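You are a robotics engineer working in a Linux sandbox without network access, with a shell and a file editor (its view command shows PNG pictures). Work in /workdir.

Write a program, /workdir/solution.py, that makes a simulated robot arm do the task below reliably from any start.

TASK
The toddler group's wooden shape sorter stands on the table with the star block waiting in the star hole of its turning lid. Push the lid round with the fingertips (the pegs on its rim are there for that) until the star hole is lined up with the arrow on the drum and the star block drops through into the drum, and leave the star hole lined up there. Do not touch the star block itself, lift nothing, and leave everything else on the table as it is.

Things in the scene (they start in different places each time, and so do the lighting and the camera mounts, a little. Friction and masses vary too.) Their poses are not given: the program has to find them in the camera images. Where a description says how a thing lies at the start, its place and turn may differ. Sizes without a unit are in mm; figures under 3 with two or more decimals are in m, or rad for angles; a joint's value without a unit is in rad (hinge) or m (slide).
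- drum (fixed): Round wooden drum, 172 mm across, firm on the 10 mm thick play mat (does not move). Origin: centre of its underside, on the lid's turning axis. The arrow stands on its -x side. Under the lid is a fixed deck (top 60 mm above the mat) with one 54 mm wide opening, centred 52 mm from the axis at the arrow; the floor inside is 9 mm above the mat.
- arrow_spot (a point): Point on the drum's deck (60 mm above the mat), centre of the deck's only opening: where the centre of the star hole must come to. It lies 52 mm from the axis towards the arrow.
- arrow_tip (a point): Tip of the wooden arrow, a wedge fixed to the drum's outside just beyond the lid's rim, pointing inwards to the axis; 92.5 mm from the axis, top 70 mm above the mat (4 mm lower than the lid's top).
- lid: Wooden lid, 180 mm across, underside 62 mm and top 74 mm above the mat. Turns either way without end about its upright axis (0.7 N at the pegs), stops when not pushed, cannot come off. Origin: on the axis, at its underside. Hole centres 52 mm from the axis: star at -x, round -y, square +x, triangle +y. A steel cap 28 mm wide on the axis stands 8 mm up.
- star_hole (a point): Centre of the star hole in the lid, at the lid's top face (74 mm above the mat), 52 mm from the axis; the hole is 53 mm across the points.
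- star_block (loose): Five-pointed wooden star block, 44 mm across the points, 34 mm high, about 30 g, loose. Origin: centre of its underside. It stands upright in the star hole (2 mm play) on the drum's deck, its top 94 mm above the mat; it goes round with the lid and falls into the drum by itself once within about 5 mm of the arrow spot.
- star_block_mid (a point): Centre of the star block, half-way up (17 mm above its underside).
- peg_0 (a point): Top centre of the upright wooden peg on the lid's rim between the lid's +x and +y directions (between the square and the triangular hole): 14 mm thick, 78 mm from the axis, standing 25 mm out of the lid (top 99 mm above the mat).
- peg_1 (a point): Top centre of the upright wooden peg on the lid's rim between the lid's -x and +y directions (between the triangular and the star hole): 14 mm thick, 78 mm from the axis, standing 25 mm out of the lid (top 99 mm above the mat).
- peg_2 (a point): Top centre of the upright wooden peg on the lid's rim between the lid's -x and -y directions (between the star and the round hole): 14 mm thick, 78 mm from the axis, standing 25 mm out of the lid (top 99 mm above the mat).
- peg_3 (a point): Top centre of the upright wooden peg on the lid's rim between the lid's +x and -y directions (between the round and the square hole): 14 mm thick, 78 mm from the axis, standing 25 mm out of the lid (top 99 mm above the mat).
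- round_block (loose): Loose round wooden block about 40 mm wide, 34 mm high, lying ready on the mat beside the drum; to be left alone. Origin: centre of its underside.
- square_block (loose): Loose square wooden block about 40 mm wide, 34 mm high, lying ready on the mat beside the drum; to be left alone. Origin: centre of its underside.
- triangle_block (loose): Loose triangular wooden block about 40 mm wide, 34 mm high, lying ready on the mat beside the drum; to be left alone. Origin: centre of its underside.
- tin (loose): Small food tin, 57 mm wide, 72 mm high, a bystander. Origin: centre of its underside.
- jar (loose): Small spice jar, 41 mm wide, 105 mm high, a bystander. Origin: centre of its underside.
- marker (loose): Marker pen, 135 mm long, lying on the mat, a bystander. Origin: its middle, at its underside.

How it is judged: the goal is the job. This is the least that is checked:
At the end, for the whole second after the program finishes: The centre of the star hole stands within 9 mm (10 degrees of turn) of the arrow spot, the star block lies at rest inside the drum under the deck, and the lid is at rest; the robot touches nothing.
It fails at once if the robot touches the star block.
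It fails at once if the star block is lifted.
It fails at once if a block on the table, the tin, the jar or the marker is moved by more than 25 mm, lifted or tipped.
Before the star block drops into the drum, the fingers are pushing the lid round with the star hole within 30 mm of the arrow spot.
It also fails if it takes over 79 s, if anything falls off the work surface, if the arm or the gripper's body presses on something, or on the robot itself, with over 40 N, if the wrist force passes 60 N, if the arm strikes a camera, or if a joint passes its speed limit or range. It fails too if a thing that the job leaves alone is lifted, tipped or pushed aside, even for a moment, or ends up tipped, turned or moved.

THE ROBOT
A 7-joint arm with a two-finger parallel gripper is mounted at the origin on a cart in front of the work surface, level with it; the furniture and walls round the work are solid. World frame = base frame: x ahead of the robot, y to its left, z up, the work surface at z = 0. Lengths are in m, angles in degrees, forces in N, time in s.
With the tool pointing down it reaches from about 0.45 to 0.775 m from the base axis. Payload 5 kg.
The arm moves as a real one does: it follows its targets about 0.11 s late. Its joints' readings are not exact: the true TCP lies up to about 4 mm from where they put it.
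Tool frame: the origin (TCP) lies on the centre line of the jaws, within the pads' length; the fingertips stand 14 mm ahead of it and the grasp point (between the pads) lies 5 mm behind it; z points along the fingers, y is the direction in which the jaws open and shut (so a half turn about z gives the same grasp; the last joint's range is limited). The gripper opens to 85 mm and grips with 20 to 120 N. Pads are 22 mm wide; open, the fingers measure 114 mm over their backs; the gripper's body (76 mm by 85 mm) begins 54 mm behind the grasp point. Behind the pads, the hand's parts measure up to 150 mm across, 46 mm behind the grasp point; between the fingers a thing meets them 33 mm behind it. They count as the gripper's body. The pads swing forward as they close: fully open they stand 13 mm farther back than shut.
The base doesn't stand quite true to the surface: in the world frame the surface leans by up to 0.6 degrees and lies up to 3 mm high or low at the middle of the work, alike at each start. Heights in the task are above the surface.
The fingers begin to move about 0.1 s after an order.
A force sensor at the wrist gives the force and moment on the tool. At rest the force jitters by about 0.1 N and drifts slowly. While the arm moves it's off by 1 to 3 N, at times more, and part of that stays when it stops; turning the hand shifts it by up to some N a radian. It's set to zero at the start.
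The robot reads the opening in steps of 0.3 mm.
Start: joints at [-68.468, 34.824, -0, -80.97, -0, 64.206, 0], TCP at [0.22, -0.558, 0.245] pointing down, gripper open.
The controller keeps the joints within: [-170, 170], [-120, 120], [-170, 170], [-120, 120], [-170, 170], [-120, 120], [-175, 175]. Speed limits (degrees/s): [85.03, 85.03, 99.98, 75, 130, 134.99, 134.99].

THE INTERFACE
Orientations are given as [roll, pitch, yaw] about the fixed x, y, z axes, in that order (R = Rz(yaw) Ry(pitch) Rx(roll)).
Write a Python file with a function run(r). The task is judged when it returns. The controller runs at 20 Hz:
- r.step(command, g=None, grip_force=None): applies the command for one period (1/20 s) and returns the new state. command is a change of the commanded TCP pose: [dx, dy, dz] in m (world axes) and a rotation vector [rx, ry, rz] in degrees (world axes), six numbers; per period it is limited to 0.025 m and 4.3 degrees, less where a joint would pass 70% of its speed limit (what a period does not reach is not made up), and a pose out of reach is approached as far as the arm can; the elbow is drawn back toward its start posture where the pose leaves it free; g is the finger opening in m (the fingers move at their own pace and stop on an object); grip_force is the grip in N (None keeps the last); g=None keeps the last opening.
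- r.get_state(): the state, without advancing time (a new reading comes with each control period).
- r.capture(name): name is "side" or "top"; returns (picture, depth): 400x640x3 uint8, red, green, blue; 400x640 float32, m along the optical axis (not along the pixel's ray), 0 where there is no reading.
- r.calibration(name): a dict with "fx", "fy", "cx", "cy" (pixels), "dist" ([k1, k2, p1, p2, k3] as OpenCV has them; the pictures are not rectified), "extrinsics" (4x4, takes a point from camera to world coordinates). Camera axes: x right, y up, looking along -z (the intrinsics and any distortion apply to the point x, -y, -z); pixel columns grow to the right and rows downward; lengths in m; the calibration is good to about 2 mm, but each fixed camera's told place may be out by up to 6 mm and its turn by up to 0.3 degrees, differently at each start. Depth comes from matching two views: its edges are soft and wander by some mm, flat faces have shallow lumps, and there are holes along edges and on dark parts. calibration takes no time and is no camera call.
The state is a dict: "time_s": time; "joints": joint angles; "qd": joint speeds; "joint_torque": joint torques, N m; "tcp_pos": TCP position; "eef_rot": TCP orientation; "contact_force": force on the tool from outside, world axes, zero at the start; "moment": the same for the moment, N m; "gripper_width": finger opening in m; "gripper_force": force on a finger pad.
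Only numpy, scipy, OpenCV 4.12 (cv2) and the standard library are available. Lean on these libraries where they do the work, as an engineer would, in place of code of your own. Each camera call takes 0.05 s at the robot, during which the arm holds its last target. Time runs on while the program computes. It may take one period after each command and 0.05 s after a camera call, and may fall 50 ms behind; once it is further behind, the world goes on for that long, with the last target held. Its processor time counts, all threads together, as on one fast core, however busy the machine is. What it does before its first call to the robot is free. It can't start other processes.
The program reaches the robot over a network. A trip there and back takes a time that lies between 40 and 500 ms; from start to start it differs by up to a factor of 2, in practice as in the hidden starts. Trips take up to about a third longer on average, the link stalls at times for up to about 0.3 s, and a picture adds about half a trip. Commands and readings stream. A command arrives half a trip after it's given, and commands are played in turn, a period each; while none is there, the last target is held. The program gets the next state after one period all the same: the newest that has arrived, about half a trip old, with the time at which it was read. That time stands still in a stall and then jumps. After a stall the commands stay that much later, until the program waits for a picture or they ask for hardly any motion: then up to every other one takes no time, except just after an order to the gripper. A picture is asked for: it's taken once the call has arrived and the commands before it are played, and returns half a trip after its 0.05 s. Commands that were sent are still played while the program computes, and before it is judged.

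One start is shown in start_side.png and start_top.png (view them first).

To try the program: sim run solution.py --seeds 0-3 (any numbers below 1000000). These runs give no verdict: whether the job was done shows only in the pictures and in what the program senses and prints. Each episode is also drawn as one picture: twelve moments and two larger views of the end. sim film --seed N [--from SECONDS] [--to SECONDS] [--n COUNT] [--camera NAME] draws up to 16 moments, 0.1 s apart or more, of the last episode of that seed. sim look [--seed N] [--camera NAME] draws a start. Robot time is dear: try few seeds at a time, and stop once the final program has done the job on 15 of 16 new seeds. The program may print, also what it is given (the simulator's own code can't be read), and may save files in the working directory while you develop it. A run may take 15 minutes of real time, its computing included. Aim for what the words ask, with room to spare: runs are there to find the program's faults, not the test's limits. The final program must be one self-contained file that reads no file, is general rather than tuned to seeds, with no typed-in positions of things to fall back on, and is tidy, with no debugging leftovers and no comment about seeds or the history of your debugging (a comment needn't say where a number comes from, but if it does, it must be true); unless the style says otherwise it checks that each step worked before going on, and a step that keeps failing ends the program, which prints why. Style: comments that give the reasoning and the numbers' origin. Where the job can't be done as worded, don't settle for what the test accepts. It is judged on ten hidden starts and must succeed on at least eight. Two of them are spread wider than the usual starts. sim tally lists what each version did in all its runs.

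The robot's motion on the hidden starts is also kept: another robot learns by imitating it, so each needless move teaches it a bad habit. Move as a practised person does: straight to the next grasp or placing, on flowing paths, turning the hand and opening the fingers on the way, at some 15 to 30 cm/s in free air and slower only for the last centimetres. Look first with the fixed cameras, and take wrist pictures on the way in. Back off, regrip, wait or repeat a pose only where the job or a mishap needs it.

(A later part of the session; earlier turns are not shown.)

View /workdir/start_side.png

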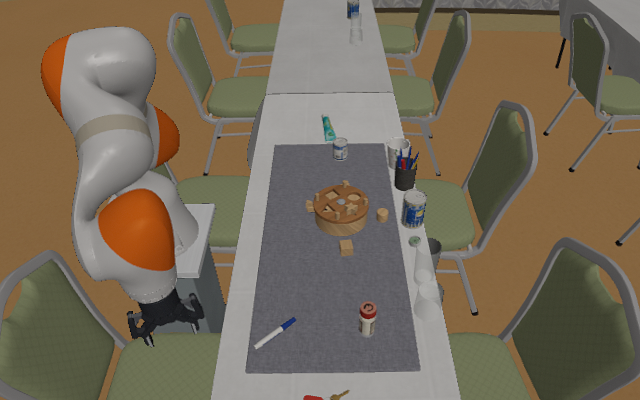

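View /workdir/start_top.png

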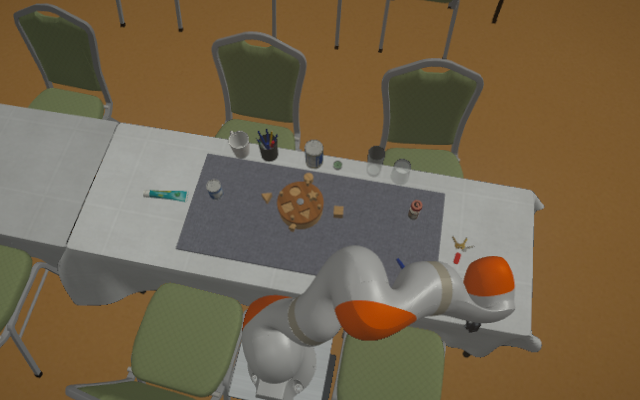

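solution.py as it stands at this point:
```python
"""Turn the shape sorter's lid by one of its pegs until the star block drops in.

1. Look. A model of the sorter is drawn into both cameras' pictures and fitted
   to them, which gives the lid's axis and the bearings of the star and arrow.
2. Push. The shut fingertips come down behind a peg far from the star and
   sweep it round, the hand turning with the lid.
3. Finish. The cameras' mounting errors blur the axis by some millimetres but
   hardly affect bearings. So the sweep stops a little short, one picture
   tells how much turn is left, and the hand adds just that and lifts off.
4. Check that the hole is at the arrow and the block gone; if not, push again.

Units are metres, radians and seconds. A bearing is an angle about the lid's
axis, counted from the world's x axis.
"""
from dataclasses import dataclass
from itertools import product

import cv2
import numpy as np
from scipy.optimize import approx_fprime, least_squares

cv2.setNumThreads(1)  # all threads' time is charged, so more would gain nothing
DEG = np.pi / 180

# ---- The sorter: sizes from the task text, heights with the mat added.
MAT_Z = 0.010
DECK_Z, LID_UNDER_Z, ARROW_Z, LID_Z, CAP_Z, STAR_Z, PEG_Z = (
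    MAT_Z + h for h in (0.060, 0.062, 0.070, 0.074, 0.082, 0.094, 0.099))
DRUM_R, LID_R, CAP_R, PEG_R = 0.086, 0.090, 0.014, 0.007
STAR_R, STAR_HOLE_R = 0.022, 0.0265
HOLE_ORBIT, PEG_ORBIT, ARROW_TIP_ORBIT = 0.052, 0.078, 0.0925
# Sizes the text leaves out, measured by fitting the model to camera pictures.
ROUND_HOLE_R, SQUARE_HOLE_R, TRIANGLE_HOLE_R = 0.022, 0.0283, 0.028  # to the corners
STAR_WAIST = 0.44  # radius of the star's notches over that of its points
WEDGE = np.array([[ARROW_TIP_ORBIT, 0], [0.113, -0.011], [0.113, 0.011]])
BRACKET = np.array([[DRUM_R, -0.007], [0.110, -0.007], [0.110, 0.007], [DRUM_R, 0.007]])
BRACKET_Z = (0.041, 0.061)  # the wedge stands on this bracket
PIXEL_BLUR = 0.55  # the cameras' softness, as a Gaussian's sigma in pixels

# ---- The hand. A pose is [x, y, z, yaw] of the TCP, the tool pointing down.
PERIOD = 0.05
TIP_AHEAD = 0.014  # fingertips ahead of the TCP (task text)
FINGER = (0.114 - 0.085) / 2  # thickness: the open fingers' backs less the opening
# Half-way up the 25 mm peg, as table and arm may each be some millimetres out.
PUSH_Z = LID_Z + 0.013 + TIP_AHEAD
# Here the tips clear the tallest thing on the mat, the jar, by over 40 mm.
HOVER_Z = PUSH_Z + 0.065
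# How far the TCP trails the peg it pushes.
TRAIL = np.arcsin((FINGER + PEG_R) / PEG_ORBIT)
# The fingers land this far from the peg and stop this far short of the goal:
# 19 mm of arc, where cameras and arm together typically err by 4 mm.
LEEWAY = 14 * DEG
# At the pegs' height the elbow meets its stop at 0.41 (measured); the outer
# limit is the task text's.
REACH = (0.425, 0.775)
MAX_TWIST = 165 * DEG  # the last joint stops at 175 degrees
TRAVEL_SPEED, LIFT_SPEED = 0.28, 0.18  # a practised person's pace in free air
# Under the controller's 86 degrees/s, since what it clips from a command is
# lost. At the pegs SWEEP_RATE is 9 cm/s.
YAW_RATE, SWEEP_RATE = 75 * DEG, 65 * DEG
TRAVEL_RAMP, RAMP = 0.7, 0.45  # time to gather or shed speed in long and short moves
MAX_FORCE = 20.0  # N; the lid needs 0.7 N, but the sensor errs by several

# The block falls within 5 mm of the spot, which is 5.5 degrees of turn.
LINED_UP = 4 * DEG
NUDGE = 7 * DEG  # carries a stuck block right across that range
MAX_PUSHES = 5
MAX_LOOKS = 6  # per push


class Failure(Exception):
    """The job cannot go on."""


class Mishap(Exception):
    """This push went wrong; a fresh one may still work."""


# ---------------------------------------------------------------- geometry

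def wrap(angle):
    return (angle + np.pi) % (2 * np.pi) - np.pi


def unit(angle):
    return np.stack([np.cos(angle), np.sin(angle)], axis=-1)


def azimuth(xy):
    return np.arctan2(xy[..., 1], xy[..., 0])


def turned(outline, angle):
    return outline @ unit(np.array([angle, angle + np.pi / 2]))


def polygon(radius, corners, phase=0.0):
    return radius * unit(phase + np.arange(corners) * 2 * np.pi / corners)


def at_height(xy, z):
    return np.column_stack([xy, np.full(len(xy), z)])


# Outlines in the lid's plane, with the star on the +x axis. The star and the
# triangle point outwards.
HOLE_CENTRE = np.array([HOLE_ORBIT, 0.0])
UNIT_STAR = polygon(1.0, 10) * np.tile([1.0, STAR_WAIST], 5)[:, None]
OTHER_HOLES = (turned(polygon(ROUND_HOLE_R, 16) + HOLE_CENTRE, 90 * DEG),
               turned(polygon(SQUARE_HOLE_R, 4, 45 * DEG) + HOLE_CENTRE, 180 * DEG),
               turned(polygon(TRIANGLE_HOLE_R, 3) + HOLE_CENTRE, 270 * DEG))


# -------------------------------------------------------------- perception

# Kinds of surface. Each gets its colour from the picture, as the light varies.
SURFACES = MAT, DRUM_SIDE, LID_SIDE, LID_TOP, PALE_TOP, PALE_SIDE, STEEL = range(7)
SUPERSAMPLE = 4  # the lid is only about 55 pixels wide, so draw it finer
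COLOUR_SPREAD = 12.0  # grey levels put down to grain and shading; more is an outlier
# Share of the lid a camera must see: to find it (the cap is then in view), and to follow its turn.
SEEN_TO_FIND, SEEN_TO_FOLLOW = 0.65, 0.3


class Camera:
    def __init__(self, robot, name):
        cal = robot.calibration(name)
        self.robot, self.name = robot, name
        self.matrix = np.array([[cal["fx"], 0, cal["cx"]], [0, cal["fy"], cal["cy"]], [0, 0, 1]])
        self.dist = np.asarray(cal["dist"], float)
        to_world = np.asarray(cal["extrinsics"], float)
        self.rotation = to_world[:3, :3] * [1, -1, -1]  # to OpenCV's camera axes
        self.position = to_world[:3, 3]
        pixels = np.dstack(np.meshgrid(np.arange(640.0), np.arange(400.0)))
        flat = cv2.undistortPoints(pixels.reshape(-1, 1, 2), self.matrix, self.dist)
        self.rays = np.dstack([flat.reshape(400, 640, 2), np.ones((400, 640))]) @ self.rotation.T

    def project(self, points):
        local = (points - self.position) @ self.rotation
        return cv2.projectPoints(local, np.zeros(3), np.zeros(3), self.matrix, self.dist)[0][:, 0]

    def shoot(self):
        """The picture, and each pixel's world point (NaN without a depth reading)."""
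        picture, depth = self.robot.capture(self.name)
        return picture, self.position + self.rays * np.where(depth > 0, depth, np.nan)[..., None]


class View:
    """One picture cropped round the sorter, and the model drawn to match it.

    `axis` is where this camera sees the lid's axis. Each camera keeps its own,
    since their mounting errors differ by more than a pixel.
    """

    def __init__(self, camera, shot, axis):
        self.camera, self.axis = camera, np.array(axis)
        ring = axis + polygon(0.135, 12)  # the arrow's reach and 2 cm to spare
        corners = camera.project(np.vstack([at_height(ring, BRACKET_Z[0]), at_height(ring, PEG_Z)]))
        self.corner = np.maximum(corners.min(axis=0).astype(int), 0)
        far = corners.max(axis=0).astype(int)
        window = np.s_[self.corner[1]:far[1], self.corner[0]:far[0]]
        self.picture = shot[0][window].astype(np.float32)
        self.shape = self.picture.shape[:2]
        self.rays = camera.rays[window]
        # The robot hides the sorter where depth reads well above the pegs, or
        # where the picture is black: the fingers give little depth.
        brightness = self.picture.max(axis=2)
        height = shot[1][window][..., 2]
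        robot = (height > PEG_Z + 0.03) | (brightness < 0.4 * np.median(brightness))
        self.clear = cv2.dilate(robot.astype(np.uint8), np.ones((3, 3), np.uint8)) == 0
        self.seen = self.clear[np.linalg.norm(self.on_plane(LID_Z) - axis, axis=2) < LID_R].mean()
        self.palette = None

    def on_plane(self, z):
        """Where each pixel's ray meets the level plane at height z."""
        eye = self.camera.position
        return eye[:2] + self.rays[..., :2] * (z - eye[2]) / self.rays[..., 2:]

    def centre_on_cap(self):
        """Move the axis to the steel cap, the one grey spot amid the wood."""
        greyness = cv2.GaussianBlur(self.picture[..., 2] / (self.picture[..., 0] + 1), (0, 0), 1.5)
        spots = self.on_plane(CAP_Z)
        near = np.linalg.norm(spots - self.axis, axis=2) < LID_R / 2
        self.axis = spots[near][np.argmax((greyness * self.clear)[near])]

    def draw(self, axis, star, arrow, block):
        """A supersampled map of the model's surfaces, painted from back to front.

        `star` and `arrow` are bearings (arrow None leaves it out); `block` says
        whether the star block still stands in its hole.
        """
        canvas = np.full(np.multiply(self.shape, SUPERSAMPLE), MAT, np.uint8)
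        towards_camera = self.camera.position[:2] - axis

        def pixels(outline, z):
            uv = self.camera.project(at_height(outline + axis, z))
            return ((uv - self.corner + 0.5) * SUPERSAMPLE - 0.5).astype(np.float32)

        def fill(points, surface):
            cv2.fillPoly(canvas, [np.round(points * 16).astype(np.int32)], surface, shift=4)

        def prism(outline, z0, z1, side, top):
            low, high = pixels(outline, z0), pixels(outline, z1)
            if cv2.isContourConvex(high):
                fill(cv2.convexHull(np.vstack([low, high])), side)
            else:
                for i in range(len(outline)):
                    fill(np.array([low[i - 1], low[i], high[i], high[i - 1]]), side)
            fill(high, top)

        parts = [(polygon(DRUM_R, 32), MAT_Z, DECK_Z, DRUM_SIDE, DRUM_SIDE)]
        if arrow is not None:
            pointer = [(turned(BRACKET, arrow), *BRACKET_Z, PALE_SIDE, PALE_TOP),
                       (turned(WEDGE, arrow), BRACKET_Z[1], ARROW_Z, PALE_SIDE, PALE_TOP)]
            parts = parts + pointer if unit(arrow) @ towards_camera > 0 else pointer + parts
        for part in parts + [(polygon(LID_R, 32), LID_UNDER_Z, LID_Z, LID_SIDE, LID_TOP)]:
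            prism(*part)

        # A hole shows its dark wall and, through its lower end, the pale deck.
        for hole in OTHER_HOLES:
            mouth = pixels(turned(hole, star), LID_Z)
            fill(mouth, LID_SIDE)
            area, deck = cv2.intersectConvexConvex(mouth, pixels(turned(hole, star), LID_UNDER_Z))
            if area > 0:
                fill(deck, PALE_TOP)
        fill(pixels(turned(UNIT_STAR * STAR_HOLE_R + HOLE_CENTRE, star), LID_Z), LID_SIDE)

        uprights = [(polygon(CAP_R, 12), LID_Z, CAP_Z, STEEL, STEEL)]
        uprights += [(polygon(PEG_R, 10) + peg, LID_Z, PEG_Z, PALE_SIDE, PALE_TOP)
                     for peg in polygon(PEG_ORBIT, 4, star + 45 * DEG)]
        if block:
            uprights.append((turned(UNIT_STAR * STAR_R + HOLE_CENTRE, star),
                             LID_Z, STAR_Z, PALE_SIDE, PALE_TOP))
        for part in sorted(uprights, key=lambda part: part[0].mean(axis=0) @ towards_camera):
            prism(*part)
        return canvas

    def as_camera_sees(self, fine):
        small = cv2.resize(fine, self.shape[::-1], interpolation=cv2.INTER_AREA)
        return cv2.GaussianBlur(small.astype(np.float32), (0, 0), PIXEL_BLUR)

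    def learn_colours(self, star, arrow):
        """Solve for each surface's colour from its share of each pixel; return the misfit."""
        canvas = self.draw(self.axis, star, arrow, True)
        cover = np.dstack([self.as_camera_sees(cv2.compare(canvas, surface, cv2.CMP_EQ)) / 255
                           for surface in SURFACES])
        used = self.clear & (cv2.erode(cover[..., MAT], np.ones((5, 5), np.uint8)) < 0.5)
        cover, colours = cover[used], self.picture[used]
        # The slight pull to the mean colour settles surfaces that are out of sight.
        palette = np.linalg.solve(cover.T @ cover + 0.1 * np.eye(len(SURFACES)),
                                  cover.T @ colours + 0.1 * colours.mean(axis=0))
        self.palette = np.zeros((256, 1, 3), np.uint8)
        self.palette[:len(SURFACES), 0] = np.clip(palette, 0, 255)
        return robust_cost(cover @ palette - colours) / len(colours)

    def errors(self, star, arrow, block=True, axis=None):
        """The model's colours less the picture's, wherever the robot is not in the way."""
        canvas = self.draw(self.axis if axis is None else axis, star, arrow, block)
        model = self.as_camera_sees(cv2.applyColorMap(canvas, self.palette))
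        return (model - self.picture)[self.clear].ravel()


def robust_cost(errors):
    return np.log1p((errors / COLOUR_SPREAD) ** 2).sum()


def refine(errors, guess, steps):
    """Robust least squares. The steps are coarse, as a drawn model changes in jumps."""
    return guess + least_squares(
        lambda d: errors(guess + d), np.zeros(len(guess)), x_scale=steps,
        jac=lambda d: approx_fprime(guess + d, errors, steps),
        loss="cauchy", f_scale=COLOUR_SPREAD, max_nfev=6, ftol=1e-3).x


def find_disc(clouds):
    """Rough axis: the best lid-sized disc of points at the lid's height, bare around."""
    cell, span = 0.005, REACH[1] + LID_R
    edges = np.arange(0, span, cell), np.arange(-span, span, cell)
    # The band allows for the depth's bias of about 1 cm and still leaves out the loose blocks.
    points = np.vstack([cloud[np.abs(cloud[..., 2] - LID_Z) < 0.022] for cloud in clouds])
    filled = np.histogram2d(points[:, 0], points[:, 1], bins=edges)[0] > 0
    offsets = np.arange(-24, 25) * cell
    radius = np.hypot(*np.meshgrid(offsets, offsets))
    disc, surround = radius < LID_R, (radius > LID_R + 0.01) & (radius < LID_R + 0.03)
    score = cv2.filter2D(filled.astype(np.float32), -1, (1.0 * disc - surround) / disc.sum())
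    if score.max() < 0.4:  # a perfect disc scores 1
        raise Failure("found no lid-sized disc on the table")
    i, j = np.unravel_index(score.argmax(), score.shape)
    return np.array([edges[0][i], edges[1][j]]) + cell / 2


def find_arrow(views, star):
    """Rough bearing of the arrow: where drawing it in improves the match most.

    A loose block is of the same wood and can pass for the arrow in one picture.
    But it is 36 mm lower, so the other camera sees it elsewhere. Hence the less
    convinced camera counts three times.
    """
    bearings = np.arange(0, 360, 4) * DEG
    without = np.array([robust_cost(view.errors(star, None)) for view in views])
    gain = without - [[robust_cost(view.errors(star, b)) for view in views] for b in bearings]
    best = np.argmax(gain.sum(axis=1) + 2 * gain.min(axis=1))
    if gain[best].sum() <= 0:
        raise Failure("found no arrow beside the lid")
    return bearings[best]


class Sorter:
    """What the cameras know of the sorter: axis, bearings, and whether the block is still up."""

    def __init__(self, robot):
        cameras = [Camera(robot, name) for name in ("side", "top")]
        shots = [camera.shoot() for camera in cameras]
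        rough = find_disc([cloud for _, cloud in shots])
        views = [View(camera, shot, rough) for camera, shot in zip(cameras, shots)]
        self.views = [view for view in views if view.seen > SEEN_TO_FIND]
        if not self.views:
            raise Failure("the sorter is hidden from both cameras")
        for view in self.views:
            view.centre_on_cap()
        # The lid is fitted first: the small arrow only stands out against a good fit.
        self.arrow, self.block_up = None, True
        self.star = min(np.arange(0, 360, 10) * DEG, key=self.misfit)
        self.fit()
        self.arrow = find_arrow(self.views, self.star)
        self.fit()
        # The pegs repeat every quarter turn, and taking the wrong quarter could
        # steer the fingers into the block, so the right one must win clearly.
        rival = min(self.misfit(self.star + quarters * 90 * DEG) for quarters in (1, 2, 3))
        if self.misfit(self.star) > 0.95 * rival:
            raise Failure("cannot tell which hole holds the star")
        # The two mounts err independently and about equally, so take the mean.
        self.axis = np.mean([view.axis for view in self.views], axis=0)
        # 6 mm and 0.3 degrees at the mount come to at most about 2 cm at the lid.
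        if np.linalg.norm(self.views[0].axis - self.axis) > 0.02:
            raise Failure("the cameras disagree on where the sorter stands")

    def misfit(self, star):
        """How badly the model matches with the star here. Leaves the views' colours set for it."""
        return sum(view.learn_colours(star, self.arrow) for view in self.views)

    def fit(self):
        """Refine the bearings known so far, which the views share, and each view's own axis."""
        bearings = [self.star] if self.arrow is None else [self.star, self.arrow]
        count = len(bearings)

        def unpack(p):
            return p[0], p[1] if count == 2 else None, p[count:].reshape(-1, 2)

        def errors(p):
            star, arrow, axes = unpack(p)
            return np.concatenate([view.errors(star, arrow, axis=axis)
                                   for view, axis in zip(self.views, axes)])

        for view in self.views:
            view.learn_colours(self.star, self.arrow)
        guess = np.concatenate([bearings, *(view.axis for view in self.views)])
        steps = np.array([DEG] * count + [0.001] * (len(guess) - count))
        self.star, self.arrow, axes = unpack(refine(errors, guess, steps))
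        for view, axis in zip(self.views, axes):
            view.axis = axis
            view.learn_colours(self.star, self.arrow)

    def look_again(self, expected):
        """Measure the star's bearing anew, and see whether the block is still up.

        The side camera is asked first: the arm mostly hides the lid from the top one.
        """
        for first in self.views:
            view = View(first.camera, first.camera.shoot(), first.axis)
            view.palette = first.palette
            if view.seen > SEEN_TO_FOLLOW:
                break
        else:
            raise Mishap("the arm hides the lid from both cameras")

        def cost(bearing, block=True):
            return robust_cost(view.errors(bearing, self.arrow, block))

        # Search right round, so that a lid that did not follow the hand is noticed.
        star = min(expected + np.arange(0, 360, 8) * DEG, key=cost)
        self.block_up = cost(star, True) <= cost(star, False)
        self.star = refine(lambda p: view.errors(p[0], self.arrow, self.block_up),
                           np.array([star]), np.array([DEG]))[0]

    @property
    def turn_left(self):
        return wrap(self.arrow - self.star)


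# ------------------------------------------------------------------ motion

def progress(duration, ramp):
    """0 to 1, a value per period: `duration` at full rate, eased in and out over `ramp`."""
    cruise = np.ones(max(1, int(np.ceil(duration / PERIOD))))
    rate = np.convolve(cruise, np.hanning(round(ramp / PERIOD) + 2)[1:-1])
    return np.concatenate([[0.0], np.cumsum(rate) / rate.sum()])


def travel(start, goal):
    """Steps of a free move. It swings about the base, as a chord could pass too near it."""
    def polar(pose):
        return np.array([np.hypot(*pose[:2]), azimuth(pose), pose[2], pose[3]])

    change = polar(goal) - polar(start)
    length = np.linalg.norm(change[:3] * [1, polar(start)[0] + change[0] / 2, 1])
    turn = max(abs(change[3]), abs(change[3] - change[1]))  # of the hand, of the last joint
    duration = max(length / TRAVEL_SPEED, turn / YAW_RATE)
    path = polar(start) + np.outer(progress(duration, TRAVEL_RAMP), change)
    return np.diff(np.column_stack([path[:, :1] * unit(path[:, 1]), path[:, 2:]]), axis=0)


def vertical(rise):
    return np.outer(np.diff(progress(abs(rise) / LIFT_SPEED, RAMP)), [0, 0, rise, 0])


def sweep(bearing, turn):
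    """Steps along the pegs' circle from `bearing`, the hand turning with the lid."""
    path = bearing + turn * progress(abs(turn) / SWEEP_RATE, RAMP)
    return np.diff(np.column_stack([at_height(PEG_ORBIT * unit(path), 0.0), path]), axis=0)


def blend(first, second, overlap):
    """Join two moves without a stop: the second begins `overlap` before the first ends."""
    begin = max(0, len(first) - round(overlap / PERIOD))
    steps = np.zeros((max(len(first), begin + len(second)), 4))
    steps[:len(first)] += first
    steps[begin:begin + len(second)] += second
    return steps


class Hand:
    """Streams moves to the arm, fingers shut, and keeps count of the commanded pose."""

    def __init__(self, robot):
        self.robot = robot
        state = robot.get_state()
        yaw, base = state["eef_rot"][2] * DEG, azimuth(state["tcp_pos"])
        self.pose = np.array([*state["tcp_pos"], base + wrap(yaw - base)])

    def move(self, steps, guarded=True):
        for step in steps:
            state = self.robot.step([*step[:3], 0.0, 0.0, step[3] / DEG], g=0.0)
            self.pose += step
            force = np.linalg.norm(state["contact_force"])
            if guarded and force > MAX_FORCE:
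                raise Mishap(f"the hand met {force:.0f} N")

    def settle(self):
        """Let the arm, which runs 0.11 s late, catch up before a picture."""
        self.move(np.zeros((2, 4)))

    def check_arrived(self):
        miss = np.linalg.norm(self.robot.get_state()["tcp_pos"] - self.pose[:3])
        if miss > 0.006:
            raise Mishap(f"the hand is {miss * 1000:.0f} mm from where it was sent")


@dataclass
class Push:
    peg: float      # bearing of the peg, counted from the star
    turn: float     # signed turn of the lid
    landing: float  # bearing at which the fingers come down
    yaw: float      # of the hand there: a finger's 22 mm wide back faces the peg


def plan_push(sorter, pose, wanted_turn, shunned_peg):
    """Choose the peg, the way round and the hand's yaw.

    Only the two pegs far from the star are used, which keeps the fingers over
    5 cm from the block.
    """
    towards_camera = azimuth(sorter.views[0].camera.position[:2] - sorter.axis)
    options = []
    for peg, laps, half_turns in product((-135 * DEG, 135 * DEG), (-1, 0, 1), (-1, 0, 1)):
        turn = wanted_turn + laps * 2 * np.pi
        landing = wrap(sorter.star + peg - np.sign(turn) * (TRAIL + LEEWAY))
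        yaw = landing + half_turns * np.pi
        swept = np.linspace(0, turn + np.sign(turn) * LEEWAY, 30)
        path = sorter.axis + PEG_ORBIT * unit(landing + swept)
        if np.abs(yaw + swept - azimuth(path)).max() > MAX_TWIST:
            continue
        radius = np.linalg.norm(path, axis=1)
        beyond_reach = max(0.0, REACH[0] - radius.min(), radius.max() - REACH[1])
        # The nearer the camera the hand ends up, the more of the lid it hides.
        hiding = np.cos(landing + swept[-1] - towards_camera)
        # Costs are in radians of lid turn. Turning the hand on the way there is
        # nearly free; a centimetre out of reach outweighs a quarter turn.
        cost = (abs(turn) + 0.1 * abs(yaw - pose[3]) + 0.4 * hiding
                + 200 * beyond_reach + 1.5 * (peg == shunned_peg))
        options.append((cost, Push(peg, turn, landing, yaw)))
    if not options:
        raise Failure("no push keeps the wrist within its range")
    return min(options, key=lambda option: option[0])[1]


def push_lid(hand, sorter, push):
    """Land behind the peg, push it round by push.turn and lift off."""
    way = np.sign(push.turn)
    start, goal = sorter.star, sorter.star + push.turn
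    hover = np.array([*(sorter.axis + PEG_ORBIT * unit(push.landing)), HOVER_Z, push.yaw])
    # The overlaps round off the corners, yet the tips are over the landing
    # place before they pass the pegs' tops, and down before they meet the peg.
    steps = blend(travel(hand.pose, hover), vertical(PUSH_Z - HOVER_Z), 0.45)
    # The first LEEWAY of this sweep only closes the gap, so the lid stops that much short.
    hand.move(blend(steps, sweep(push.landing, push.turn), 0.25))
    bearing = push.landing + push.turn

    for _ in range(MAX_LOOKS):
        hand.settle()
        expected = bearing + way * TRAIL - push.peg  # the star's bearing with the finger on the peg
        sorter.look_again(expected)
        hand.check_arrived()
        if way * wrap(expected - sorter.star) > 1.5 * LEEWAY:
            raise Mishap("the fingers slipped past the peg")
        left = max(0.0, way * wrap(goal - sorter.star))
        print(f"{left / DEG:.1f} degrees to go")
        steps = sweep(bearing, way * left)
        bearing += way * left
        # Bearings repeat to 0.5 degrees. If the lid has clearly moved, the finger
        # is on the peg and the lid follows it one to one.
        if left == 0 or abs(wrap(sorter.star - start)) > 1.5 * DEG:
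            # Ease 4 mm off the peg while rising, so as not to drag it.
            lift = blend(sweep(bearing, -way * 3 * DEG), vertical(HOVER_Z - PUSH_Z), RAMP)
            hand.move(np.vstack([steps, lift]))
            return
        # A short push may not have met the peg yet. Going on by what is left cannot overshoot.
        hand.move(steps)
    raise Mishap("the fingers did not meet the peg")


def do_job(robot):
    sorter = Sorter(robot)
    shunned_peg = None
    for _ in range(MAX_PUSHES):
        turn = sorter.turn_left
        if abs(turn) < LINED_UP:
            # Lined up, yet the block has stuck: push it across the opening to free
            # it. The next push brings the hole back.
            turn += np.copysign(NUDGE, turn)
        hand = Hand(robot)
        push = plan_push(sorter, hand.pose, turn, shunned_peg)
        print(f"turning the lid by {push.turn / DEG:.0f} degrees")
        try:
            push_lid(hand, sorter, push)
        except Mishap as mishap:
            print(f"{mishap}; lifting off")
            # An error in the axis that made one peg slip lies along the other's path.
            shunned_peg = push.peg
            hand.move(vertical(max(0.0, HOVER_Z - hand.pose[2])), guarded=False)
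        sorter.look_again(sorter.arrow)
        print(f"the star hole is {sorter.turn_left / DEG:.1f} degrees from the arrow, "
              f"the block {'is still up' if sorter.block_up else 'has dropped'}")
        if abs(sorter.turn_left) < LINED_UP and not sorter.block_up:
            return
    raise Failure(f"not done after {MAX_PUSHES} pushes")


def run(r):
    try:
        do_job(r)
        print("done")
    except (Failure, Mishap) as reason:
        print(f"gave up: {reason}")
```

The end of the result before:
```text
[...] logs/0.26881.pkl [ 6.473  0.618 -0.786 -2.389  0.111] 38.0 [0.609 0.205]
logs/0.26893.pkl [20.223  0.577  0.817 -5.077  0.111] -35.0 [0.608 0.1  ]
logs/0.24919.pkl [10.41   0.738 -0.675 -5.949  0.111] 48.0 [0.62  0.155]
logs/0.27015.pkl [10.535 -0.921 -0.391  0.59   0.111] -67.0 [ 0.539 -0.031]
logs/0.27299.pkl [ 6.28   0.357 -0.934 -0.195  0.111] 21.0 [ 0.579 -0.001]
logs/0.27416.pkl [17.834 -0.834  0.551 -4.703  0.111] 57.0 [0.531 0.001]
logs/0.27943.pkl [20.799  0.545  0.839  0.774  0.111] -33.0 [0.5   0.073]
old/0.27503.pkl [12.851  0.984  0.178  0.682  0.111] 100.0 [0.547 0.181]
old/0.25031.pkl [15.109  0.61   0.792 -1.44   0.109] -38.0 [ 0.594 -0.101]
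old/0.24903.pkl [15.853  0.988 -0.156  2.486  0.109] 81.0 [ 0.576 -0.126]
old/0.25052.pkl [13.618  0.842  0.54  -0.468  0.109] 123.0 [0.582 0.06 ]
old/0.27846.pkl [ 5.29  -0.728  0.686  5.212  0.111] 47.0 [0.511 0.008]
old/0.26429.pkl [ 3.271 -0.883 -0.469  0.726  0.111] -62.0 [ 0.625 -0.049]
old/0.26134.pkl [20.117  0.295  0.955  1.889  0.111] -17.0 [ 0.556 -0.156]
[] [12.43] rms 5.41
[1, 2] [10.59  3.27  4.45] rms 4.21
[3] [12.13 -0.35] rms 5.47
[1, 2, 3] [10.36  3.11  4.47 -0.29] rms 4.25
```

```bash
cd /workdir; python3 - <<'E'
s=open('solution.py').read()
def rep(a,b):
    global s
    assert s.count(a)==1,a
    s=s.replace(a,b)
rep("FINGER = (0.114 - 0.085) / 2  # thickness: the open fingers' backs less the opening\n","FINGER = 0.0105  # a fingertip's thickness, measured against the pegs\n")
rep('''PIXEL_BLUR = 0.55  # the cameras' softness, as a Gaussian's sigma in pixels
''','''
# ---- The cameras.
PIXEL_BLUR = 0.55  # their softness, as a Gaussian's sigma in pixels
# Where they see a thing less where the arm finds it: the steady part, measured
# as the mean over pushes in many directions. Some 4 mm of scatter remains.
HAND_EYE_OFFSET = np.array([0.003, 0.004])
''')
rep('''        # The two mounts err independently and about equally, so take the mean.
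        self.axis = np.mean([view.axis for view in self.views], axis=0)
        # 6 mm and 0.3 degrees at the mount come to at most about 2 cm at the lid.
        if np.linalg.norm(self.views[0].axis - self.axis) > 0.02:
            raise Failure("the cameras disagree on where the sorter stands")
''','''        axes = np.array([view.axis for view in self.views])
        # 6 mm and 0.3 degrees at a mount come to at most about 2 cm at the lid.
        if np.linalg.norm(axes[0] - axes[-1]) > 2 * 0.02:
            raise Failure("the cameras disagree on where the sorter stands")
        # The two mounts err independently and about equally, so take the mean.
        self.axis = axes.mean(axis=0) - HAND_EYE_OFFSET
''')
rep("> 0.95 * rival","> 0.9 * rival")
rep("# Bearings repeat to 0.5 degrees.","# Bearings are good to about 0.5 degrees.")
rep('''about 0.5 degrees. If the lid has clearly moved, the finger
        # is on the peg and the lid follows it one to one.''','''about 0.5 degrees. If the lid has clearly moved,
        # the finger is on the peg and the lid follows it one to one.''')
open('solution.py','w').write(s)
E
mv logs/* old/
mk(){ cat solution.py > f_$1.py; cat >> f_$1.py; cat wrap.txt >> f_$1.py; }
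mk miss <<'E'
_pl=push_lid; _n=[0]; _Z=PUSH_Z
def push_lid(h,S,p):
    global PUSH_Z
    _n[0]+=1; PUSH_Z=_Z+(.03 if _n[0]==1 else 0); _pl(h,S,p)
_la=Sorter.look_again
def la(s,e):
    _la(s,e)
    if _n[0]==2: s.block_up=True
Sorter.look_again=la
E
sim run f_miss.py --seeds 4 | grep -v drawn; rm logs/*; cat solution.py
```

```text
seed 4: ran (25.37 s, 1.93 s of it while the program computed)
  peaks (forces smoothed over 0.04 s; joint_speed as a share of its limit): {'wrist_N': 4.2, 'joint_speed': 0.48}
  printed:
    turning the lid by -100 degrees
    the fingers slipped past the peg; lifting off
    the star hole is -100.5 degrees from the arrow, the block is still up
    turning the lid by -101 degrees
    6.6 degrees to go
    the star hole is 0.4 degrees from the arrow, the block is still up
    turning the lid by 7 degrees
    7.0 degrees to go
    7.4 degrees to go
    2.7 degrees to go
    the star hole is -6.6 degrees from the arrow, the block has dropped
    turning the lid by -7 degrees
    6.4 degrees to go
    0.3 degrees to go
    the star hole is 0.4 degrees from the arrow, the block has dropped
    done
    logs/0.24863.pkl maxF 5.0
1 run
"""Turn the shape sorter's lid by one of its pegs until the star block drops in.

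1. Look. A model of the sorter is drawn into both cameras' pictures and fitted
   to them, which gives the lid's axis and the bearings of the star and arrow.
2. Push. The shut fingertips come down behind a peg far from the star and
   sweep it round, the hand turning with the lid.
3. Finish. The cameras' mounting errors blur the axis by some millimetres but
   hardly affect bearings. So the sweep stops a little short, one picture
   tells how much turn is left, and the hand adds just that and lifts off.
4. Check that the hole is at the arrow and the block gone; if not, push again.

Units are metres, radians and seconds. A bearing is an angle about the lid's
axis, counted from the world's x axis.
"""
from dataclasses import dataclass
from itertools import product

import cv2
import numpy as np
from scipy.optimize import approx_fprime, least_squares

cv2.setNumThreads(1)  # all threads' time is charged, so more would gain nothing
DEG = np.pi / 180

# ---- The sorter: sizes from the task text, heights with the mat added.
MAT_Z = 0.010
DECK_Z, LID_UNDER_Z, ARROW_Z, LID_Z, CAP_Z, STAR_Z, PEG_Z = (
    MAT_Z + h for h in (0.060, 0.062, 0.070, 0.074, 0.082, 0.094, 0.099))
DRUM_R, LID_R, CAP_R, PEG_R = 0.086, 0.090, 0.014, 0.007
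STAR_R, STAR_HOLE_R = 0.022, 0.0265
HOLE_ORBIT, PEG_ORBIT, ARROW_TIP_ORBIT = 0.052, 0.078, 0.0925
# Sizes the text leaves out, measured by fitting the model to camera pictures.
ROUND_HOLE_R, SQUARE_HOLE_R, TRIANGLE_HOLE_R = 0.022, 0.0283, 0.028  # to the corners
STAR_WAIST = 0.44  # radius of the star's notches over that of its points
WEDGE = np.array([[ARROW_TIP_ORBIT, 0], [0.113, -0.011], [0.113, 0.011]])
BRACKET = np.array([[DRUM_R, -0.007], [0.110, -0.007], [0.110, 0.007], [DRUM_R, 0.007]])
BRACKET_Z = (0.041, 0.061)  # the wedge stands on this bracket

# ---- The cameras.
PIXEL_BLUR = 0.55  # their softness, as a Gaussian's sigma in pixels
# Where they see a thing less where the arm finds it: the steady part, measured
# as the mean over pushes in many directions. Some 4 mm of scatter remains.
HAND_EYE_OFFSET = np.array([0.003, 0.004])

# ---- The hand. A pose is [x, y, z, yaw] of the TCP, the tool pointing down.
PERIOD = 0.05
TIP_AHEAD = 0.014  # fingertips ahead of the TCP (task text)
FINGER = 0.0105  # a fingertip's thickness, measured against the pegs
# Half-way up the 25 mm peg, as table and arm may each be some millimetres out.
PUSH_Z = LID_Z + 0.013 + TIP_AHEAD
# Here the tips clear the tallest thing on the mat, the jar, by over 40 mm.
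HOVER_Z = PUSH_Z + 0.065
# How far the TCP trails the peg it pushes.
TRAIL = np.arcsin((FINGER + PEG_R) / PEG_ORBIT)
# The fingers land this far from the peg and stop this far short of the goal:
# 19 mm of arc, where cameras and arm together typically err by 4 mm.
LEEWAY = 14 * DEG
# At the pegs' height the elbow meets its stop at 0.41 (measured); the outer
# limit is the task text's.
REACH = (0.425, 0.775)
MAX_TWIST = 165 * DEG  # the last joint stops at 175 degrees
TRAVEL_SPEED, LIFT_SPEED = 0.28, 0.18  # a practised person's pace in free air
# Under the controller's 86 degrees/s, since what it clips from a command is
# lost. At the pegs SWEEP_RATE is 9 cm/s.
YAW_RATE, SWEEP_RATE = 75 * DEG, 65 * DEG
TRAVEL_RAMP, RAMP = 0.7, 0.45  # time to gather or shed speed in long and short moves
MAX_FORCE = 20.0  # N; the lid needs 0.7 N, but the sensor errs by several

# The block falls within 5 mm of the spot, which is 5.5 degrees of turn.
LINED_UP = 4 * DEG
NUDGE = 7 * DEG  # carries a stuck block right across that range
MAX_PUSHES = 5
MAX_LOOKS = 6  # per push


class Failure(Exception):
    """The job cannot go on."""


class Mishap(Exception):
    """This push went wrong; a fresh one may still work."""


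# ---------------------------------------------------------------- geometry

def wrap(angle):
    return (angle + np.pi) % (2 * np.pi) - np.pi


def unit(angle):
    return np.stack([np.cos(angle), np.sin(angle)], axis=-1)


def azimuth(xy):
    return np.arctan2(xy[..., 1], xy[..., 0])


def turned(outline, angle):
    return outline @ unit(np.array([angle, angle + np.pi / 2]))


def polygon(radius, corners, phase=0.0):
    return radius * unit(phase + np.arange(corners) * 2 * np.pi / corners)


def at_height(xy, z):
    return np.column_stack([xy, np.full(len(xy), z)])


# Outlines in the lid's plane, with the star on the +x axis. The star and the
# triangle point outwards.
HOLE_CENTRE = np.array([HOLE_ORBIT, 0.0])
UNIT_STAR = polygon(1.0, 10) * np.tile([1.0, STAR_WAIST], 5)[:, None]
OTHER_HOLES = (turned(polygon(ROUND_HOLE_R, 16) + HOLE_CENTRE, 90 * DEG),
               turned(polygon(SQUARE_HOLE_R, 4, 45 * DEG) + HOLE_CENTRE, 180 * DEG),
               turned(polygon(TRIANGLE_HOLE_R, 3) + HOLE_CENTRE, 270 * DEG))


# -------------------------------------------------------------- perception

# Kinds of surface. Each gets its colour from the picture, as the light varies.
SURFACES = MAT, DRUM_SIDE, LID_SIDE, LID_TOP, PALE_TOP, PALE_SIDE, STEEL = range(7)
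SUPERSAMPLE = 4  # the lid is only about 55 pixels wide, so draw it finer
COLOUR_SPREAD = 12.0  # grey levels put down to grain and shading; more is an outlier
# Share of the lid a camera must see: to find it (the cap is then in view), and to follow its turn.
SEEN_TO_FIND, SEEN_TO_FOLLOW = 0.65, 0.3


class Camera:
    def __init__(self, robot, name):
        cal = robot.calibration(name)
        self.robot, self.name = robot, name
        self.matrix = np.array([[cal["fx"], 0, cal["cx"]], [0, cal["fy"], cal["cy"]], [0, 0, 1]])
        self.dist = np.asarray(cal["dist"], float)
        to_world = np.asarray(cal["extrinsics"], float)
        self.rotation = to_world[:3, :3] * [1, -1, -1]  # to OpenCV's camera axes
        self.position = to_world[:3, 3]
        pixels = np.dstack(np.meshgrid(np.arange(640.0), np.arange(400.0)))
        flat = cv2.undistortPoints(pixels.reshape(-1, 1, 2), self.matrix, self.dist)
        self.rays = np.dstack([flat.reshape(400, 640, 2), np.ones((400, 640))]) @ self.rotation.T

    def project(self, points):
        local = (points - self.position) @ self.rotation
        return cv2.projectPoints(local, np.zeros(3), np.zeros(3), self.matrix, self.dist)[0][:, 0]

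    def shoot(self):
        """The picture, and each pixel's world point (NaN without a depth reading)."""
        picture, depth = self.robot.capture(self.name)
        return picture, self.position + self.rays * np.where(depth > 0, depth, np.nan)[..., None]


class View:
    """One picture cropped round the sorter, and the model drawn to match it.

    `axis` is where this camera sees the lid's axis. Each camera keeps its own,
    since their mounting errors differ by more than a pixel.
    """

    def __init__(self, camera, shot, axis):
        self.camera, self.axis = camera, np.array(axis)
        ring = axis + polygon(0.135, 12)  # the arrow's reach and 2 cm to spare
        corners = camera.project(np.vstack([at_height(ring, BRACKET_Z[0]), at_height(ring, PEG_Z)]))
        self.corner = np.maximum(corners.min(axis=0).astype(int), 0)
        far = corners.max(axis=0).astype(int)
        window = np.s_[self.corner[1]:far[1], self.corner[0]:far[0]]
        self.picture = shot[0][window].astype(np.float32)
        self.shape = self.picture.shape[:2]
        self.rays = camera.rays[window]
        # The robot hides the sorter where depth reads well above the pegs, or
        # where the picture is black: the fingers give little depth.
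        brightness = self.picture.max(axis=2)
        height = shot[1][window][..., 2]
        robot = (height > PEG_Z + 0.03) | (brightness < 0.4 * np.median(brightness))
        self.clear = cv2.dilate(robot.astype(np.uint8), np.ones((3, 3), np.uint8)) == 0
        self.seen = self.clear[np.linalg.norm(self.on_plane(LID_Z) - axis, axis=2) < LID_R].mean()
        self.palette = None

    def on_plane(self, z):
        """Where each pixel's ray meets the level plane at height z."""
        eye = self.camera.position
        return eye[:2] + self.rays[..., :2] * (z - eye[2]) / self.rays[..., 2:]

    def centre_on_cap(self):
        """Move the axis to the steel cap, the one grey spot amid the wood."""
        greyness = cv2.GaussianBlur(self.picture[..., 2] / (self.picture[..., 0] + 1), (0, 0), 1.5)
        spots = self.on_plane(CAP_Z)
        near = np.linalg.norm(spots - self.axis, axis=2) < LID_R / 2
        self.axis = spots[near][np.argmax((greyness * self.clear)[near])]

    def draw(self, axis, star, arrow, block):
        """A supersampled map of the model's surfaces, painted from back to front.

        `star` and `arrow` are bearings (arrow None leaves it out); `block` says
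        whether the star block still stands in its hole.
        """
        canvas = np.full(np.multiply(self.shape, SUPERSAMPLE), MAT, np.uint8)
        towards_camera = self.camera.position[:2] - axis

        def pixels(outline, z):
            uv = self.camera.project(at_height(outline + axis, z))
            return ((uv - self.corner + 0.5) * SUPERSAMPLE - 0.5).astype(np.float32)

        def fill(points, surface):
            cv2.fillPoly(canvas, [np.round(points * 16).astype(np.int32)], surface, shift=4)

        def prism(outline, z0, z1, side, top):
            low, high = pixels(outline, z0), pixels(outline, z1)
            if cv2.isContourConvex(high):
                fill(cv2.convexHull(np.vstack([low, high])), side)
            else:
                for i in range(len(outline)):
                    fill(np.array([low[i - 1], low[i], high[i], high[i - 1]]), side)
            fill(high, top)

        parts = [(polygon(DRUM_R, 32), MAT_Z, DECK_Z, DRUM_SIDE, DRUM_SIDE)]
        if arrow is not None:
            pointer = [(turned(BRACKET, arrow), *BRACKET_Z, PALE_SIDE, PALE_TOP),
                       (turned(WEDGE, arrow), BRACKET_Z[1], ARROW_Z, PALE_SIDE, PALE_TOP)]
            parts = parts + pointer if unit(arrow) @ towards_camera > 0 else pointer + parts
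        for part in parts + [(polygon(LID_R, 32), LID_UNDER_Z, LID_Z, LID_SIDE, LID_TOP)]:
            prism(*part)

        # A hole shows its dark wall and, through its lower end, the pale deck.
        for hole in OTHER_HOLES:
            mouth = pixels(turned(hole, star), LID_Z)
            fill(mouth, LID_SIDE)
            area, deck = cv2.intersectConvexConvex(mouth, pixels(turned(hole, star), LID_UNDER_Z))
            if area > 0:
                fill(deck, PALE_TOP)
        fill(pixels(turned(UNIT_STAR * STAR_HOLE_R + HOLE_CENTRE, star), LID_Z), LID_SIDE)

        uprights = [(polygon(CAP_R, 12), LID_Z, CAP_Z, STEEL, STEEL)]
        uprights += [(polygon(PEG_R, 10) + peg, LID_Z, PEG_Z, PALE_SIDE, PALE_TOP)
                     for peg in polygon(PEG_ORBIT, 4, star + 45 * DEG)]
        if block:
            uprights.append((turned(UNIT_STAR * STAR_R + HOLE_CENTRE, star),
                             LID_Z, STAR_Z, PALE_SIDE, PALE_TOP))
        for part in sorted(uprights, key=lambda part: part[0].mean(axis=0) @ towards_camera):
            prism(*part)
        return canvas

    def as_camera_sees(self, fine):
        small = cv2.resize(fine, self.shape[::-1], interpolation=cv2.INTER_AREA)
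        return cv2.GaussianBlur(small.astype(np.float32), (0, 0), PIXEL_BLUR)

    def learn_colours(self, star, arrow):
        """Solve for each surface's colour from its share of each pixel; return the misfit."""
        canvas = self.draw(self.axis, star, arrow, True)
        cover = np.dstack([self.as_camera_sees(cv2.compare(canvas, surface, cv2.CMP_EQ)) / 255
                           for surface in SURFACES])
        used = self.clear & (cv2.erode(cover[..., MAT], np.ones((5, 5), np.uint8)) < 0.5)
        cover, colours = cover[used], self.picture[used]
        # The slight pull to the mean colour settles surfaces that are out of sight.
        palette = np.linalg.solve(cover.T @ cover + 0.1 * np.eye(len(SURFACES)),
                                  cover.T @ colours + 0.1 * colours.mean(axis=0))
        self.palette = np.zeros((256, 1, 3), np.uint8)
        self.palette[:len(SURFACES), 0] = np.clip(palette, 0, 255)
        return robust_cost(cover @ palette - colours) / len(colours)

    def errors(self, star, arrow, block=True, axis=None):
        """The model's colours less the picture's, wherever the robot is not in the way."""
        canvas = self.draw(self.axis if axis is None else axis, star, arrow, block)
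        model = self.as_camera_sees(cv2.applyColorMap(canvas, self.palette))
        return (model - self.picture)[self.clear].ravel()


def robust_cost(errors):
    return np.log1p((errors / COLOUR_SPREAD) ** 2).sum()


def refine(errors, guess, steps):
    """Robust least squares. The steps are coarse, as a drawn model changes in jumps."""
    return guess + least_squares(
        lambda d: errors(guess + d), np.zeros(len(guess)), x_scale=steps,
        jac=lambda d: approx_fprime(guess + d, errors, steps),
        loss="cauchy", f_scale=COLOUR_SPREAD, max_nfev=6, ftol=1e-3).x


def find_disc(clouds):
    """Rough axis: the best lid-sized disc of points at the lid's height, bare around."""
    cell, span = 0.005, REACH[1] + LID_R
    edges = np.arange(0, span, cell), np.arange(-span, span, cell)
    # The band allows for the depth's bias of about 1 cm and still leaves out the loose blocks.
    points = np.vstack([cloud[np.abs(cloud[..., 2] - LID_Z) < 0.022] for cloud in clouds])
    filled = np.histogram2d(points[:, 0], points[:, 1], bins=edges)[0] > 0
    offsets = np.arange(-24, 25) * cell
    radius = np.hypot(*np.meshgrid(offsets, offsets))
    disc, surround = radius < LID_R, (radius > LID_R + 0.01) & (radius < LID_R + 0.03)
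    score = cv2.filter2D(filled.astype(np.float32), -1, (1.0 * disc - surround) / disc.sum())
    if score.max() < 0.4:  # a perfect disc scores 1
        raise Failure("found no lid-sized disc on the table")
    i, j = np.unravel_index(score.argmax(), score.shape)
    return np.array([edges[0][i], edges[1][j]]) + cell / 2


def find_arrow(views, star):
    """Rough bearing of the arrow: where drawing it in improves the match most.

    A loose block is of the same wood and can pass for the arrow in one picture.
    But it is 36 mm lower, so the other camera sees it elsewhere. Hence the less
    convinced camera counts three times.
    """
    bearings = np.arange(0, 360, 4) * DEG
    without = np.array([robust_cost(view.errors(star, None)) for view in views])
    gain = without - [[robust_cost(view.errors(star, b)) for view in views] for b in bearings]
    best = np.argmax(gain.sum(axis=1) + 2 * gain.min(axis=1))
    if gain[best].sum() <= 0:
        raise Failure("found no arrow beside the lid")
    return bearings[best]


class Sorter:
    """What the cameras know of the sorter: axis, bearings, and whether the block is still up."""

    def __init__(self, robot):
        cameras = [Camera(robot, name) for name in ("side", "top")]
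        shots = [camera.shoot() for camera in cameras]
        rough = find_disc([cloud for _, cloud in shots])
        views = [View(camera, shot, rough) for camera, shot in zip(cameras, shots)]
        self.views = [view for view in views if view.seen > SEEN_TO_FIND]
        if not self.views:
            raise Failure("the sorter is hidden from both cameras")
        for view in self.views:
            view.centre_on_cap()
        # The lid is fitted first: the small arrow only stands out against a good fit.
        self.arrow, self.block_up = None, True
        self.star = min(np.arange(0, 360, 10) * DEG, key=self.misfit)
        self.fit()
        self.arrow = find_arrow(self.views, self.star)
        self.fit()
        # The pegs repeat every quarter turn, and taking the wrong quarter could
        # steer the fingers into the block, so the right one must win clearly.
        rival = min(self.misfit(self.star + quarters * 90 * DEG) for quarters in (1, 2, 3))
        if self.misfit(self.star) > 0.9 * rival:
            raise Failure("cannot tell which hole holds the star")
        axes = np.array([view.axis for view in self.views])
        # 6 mm and 0.3 degrees at a mount come to at most about 2 cm at the lid.
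        if np.linalg.norm(axes[0] - axes[-1]) > 2 * 0.02:
            raise Failure("the cameras disagree on where the sorter stands")
        # The two mounts err independently and about equally, so take the mean.
        self.axis = axes.mean(axis=0) - HAND_EYE_OFFSET

    def misfit(self, star):
        """How badly the model matches with the star here. Leaves the views' colours set for it."""
        return sum(view.learn_colours(star, self.arrow) for view in self.views)

    def fit(self):
        """Refine the bearings known so far, which the views share, and each view's own axis."""
        bearings = [self.star] if self.arrow is None else [self.star, self.arrow]
        count = len(bearings)

        def unpack(p):
            return p[0], p[1] if count == 2 else None, p[count:].reshape(-1, 2)

        def errors(p):
            star, arrow, axes = unpack(p)
            return np.concatenate([view.errors(star, arrow, axis=axis)
                                   for view, axis in zip(self.views, axes)])

        for view in self.views:
            view.learn_colours(self.star, self.arrow)
        guess = np.concatenate([bearings, *(view.axis for view in self.views)])
        steps = np.array([DEG] * count + [0.001] * (len(guess) - count))
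        self.star, self.arrow, axes = unpack(refine(errors, guess, steps))
        for view, axis in zip(self.views, axes):
            view.axis = axis
            view.learn_colours(self.star, self.arrow)

    def look_again(self, expected):
        """Measure the star's bearing anew, and see whether the block is still up.

        The side camera is asked first: the arm mostly hides the lid from the top one.
        """
        for first in self.views:
            view = View(first.camera, first.camera.shoot(), first.axis)
            view.palette = first.palette
            if view.seen > SEEN_TO_FOLLOW:
                break
        else:
            raise Mishap("the arm hides the lid from both cameras")

        def cost(bearing, block=True):
            return robust_cost(view.errors(bearing, self.arrow, block))

        # Search right round, so that a lid that did not follow the hand is noticed.
        star = min(expected + np.arange(0, 360, 8) * DEG, key=cost)
        self.block_up = cost(star, True) <= cost(star, False)
        self.star = refine(lambda p: view.errors(p[0], self.arrow, self.block_up),
                           np.array([star]), np.array([DEG]))[0]

    @property
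    def turn_left(self):
        return wrap(self.arrow - self.star)


# ------------------------------------------------------------------ motion

def progress(duration, ramp):
    """0 to 1, a value per period: `duration` at full rate, eased in and out over `ramp`."""
    cruise = np.ones(max(1, int(np.ceil(duration / PERIOD))))
    rate = np.convolve(cruise, np.hanning(round(ramp / PERIOD) + 2)[1:-1])
    return np.concatenate([[0.0], np.cumsum(rate) / rate.sum()])


def travel(start, goal):
    """Steps of a free move. It swings about the base, as a chord could pass too near it."""
    def polar(pose):
        return np.array([np.hypot(*pose[:2]), azimuth(pose), pose[2], pose[3]])

    change = polar(goal) - polar(start)
    length = np.linalg.norm(change[:3] * [1, polar(start)[0] + change[0] / 2, 1])
    turn = max(abs(change[3]), abs(change[3] - change[1]))  # of the hand, of the last joint
    duration = max(length / TRAVEL_SPEED, turn / YAW_RATE)
    path = polar(start) + np.outer(progress(duration, TRAVEL_RAMP), change)
    return np.diff(np.column_stack([path[:, :1] * unit(path[:, 1]), path[:, 2:]]), axis=0)


def vertical(rise):
    return np.outer(np.diff(progress(abs(rise) / LIFT_SPEED, RAMP)), [0, 0, rise, 0])


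def sweep(bearing, turn):
    """Steps along the pegs' circle from `bearing`, the hand turning with the lid."""
    path = bearing + turn * progress(abs(turn) / SWEEP_RATE, RAMP)
    return np.diff(np.column_stack([at_height(PEG_ORBIT * unit(path), 0.0), path]), axis=0)


def blend(first, second, overlap):
    """Join two moves without a stop: the second begins `overlap` before the first ends."""
    begin = max(0, len(first) - round(overlap / PERIOD))
    steps = np.zeros((max(len(first), begin + len(second)), 4))
    steps[:len(first)] += first
    steps[begin:begin + len(second)] += second
    return steps


class Hand:
    """Streams moves to the arm, fingers shut, and keeps count of the commanded pose."""

    def __init__(self, robot):
        self.robot = robot
        state = robot.get_state()
        yaw, base = state["eef_rot"][2] * DEG, azimuth(state["tcp_pos"])
        self.pose = np.array([*state["tcp_pos"], base + wrap(yaw - base)])

    def move(self, steps, guarded=True):
        for step in steps:
            state = self.robot.step([*step[:3], 0.0, 0.0, step[3] / DEG], g=0.0)
            self.pose += step
            force = np.linalg.norm(state["contact_force"])
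            if guarded and force > MAX_FORCE:
                raise Mishap(f"the hand met {force:.0f} N")

    def settle(self):
        """Let the arm, which runs 0.11 s late, catch up before a picture."""
        self.move(np.zeros((2, 4)))

    def check_arrived(self):
        miss = np.linalg.norm(self.robot.get_state()["tcp_pos"] - self.pose[:3])
        if miss > 0.006:
            raise Mishap(f"the hand is {miss * 1000:.0f} mm from where it was sent")


@dataclass
class Push:
    peg: float      # bearing of the peg, counted from the star
    turn: float     # signed turn of the lid
    landing: float  # bearing at which the fingers come down
    yaw: float      # of the hand there: a finger's 22 mm wide back faces the peg


def plan_push(sorter, pose, wanted_turn, shunned_peg):
    """Choose the peg, the way round and the hand's yaw.

    Only the two pegs far from the star are used, which keeps the fingers over
    5 cm from the block.
    """
    towards_camera = azimuth(sorter.views[0].camera.position[:2] - sorter.axis)
    options = []
    for peg, laps, half_turns in product((-135 * DEG, 135 * DEG), (-1, 0, 1), (-1, 0, 1)):
        turn = wanted_turn + laps * 2 * np.pi
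        landing = wrap(sorter.star + peg - np.sign(turn) * (TRAIL + LEEWAY))
        yaw = landing + half_turns * np.pi
        swept = np.linspace(0, turn + np.sign(turn) * LEEWAY, 30)
        path = sorter.axis + PEG_ORBIT * unit(landing + swept)
        if np.abs(yaw + swept - azimuth(path)).max() > MAX_TWIST:
            continue
        radius = np.linalg.norm(path, axis=1)
        beyond_reach = max(0.0, REACH[0] - radius.min(), radius.max() - REACH[1])
        # The nearer the camera the hand ends up, the more of the lid it hides.
        hiding = np.cos(landing + swept[-1] - towards_camera)
        # Costs are in radians of lid turn. Turning the hand on the way there is
        # nearly free; a centimetre out of reach outweighs a quarter turn.
        cost = (abs(turn) + 0.1 * abs(yaw - pose[3]) + 0.4 * hiding
                + 200 * beyond_reach + 1.5 * (peg == shunned_peg))
        options.append((cost, Push(peg, turn, landing, yaw)))
    if not options:
        raise Failure("no push keeps the wrist within its range")
    return min(options, key=lambda option: option[0])[1]


def push_lid(hand, sorter, push):
    """Land behind the peg, push it round by push.turn and lift off."""
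    way = np.sign(push.turn)
    start, goal = sorter.star, sorter.star + push.turn
    hover = np.array([*(sorter.axis + PEG_ORBIT * unit(push.landing)), HOVER_Z, push.yaw])
    # The overlaps round off the corners, yet the tips are over the landing
    # place before they pass the pegs' tops, and down before they meet the peg.
    steps = blend(travel(hand.pose, hover), vertical(PUSH_Z - HOVER_Z), 0.45)
    # The first LEEWAY of this sweep only closes the gap, so the lid stops that much short.
    hand.move(blend(steps, sweep(push.landing, push.turn), 0.25))
    bearing = push.landing + push.turn

    for _ in range(MAX_LOOKS):
        hand.settle()
        expected = bearing + way * TRAIL - push.peg  # the star's bearing with the finger on the peg
        sorter.look_again(expected)
        hand.check_arrived()
        if way * wrap(expected - sorter.star) > 1.5 * LEEWAY:
            raise Mishap("the fingers slipped past the peg")
        left = max(0.0, way * wrap(goal - sorter.star))
        print(f"{left / DEG:.1f} degrees to go")
        steps = sweep(bearing, way * left)
        bearing += way * left
        # Bearings are good to about 0.5 degrees. If the lid has clearly moved,
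        # the finger is on the peg and the lid follows it one to one.
        if left == 0 or abs(wrap(sorter.star - start)) > 1.5 * DEG:
            # Ease 4 mm off the peg while rising, so as not to drag it.
            lift = blend(sweep(bearing, -way * 3 * DEG), vertical(HOVER_Z - PUSH_Z), RAMP)
            hand.move(np.vstack([steps, lift]))
            return
        # A short push may not have met the peg yet. Going on by what is left cannot overshoot.
        hand.move(steps)
    raise Mishap("the fingers did not meet the peg")


def do_job(robot):
    sorter = Sorter(robot)
    shunned_peg = None
    for _ in range(MAX_PUSHES):
        turn = sorter.turn_left
        if abs(turn) < LINED_UP:
            # Lined up, yet the block has stuck: push it across the opening to free
            # it. The next push brings the hole back.
            turn += np.copysign(NUDGE, turn)
        hand = Hand(robot)
        push = plan_push(sorter, hand.pose, turn, shunned_peg)
        print(f"turning the lid by {push.turn / DEG:.0f} degrees")
        try:
            push_lid(hand, sorter, push)
        except Mishap as mishap:
            print(f"{mishap}; lifting off")
            # An error in the axis that made one peg slip lies along the other's path.
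            shunned_peg = push.peg
            hand.move(vertical(max(0.0, HOVER_Z - hand.pose[2])), guarded=False)
        sorter.look_again(sorter.arrow)
        print(f"the star hole is {sorter.turn_left / DEG:.1f} degrees from the arrow, "
              f"the block {'is still up' if sorter.block_up else 'has dropped'}")
        if abs(sorter.turn_left) < LINED_UP and not sorter.block_up:
            return
    raise Failure(f"not done after {MAX_PUSHES} pushes")


def run(r):
    try:
        do_job(r)
        print("done")
    except (Failure, Mishap) as reason:
        print(f"gave up: {reason}")
```

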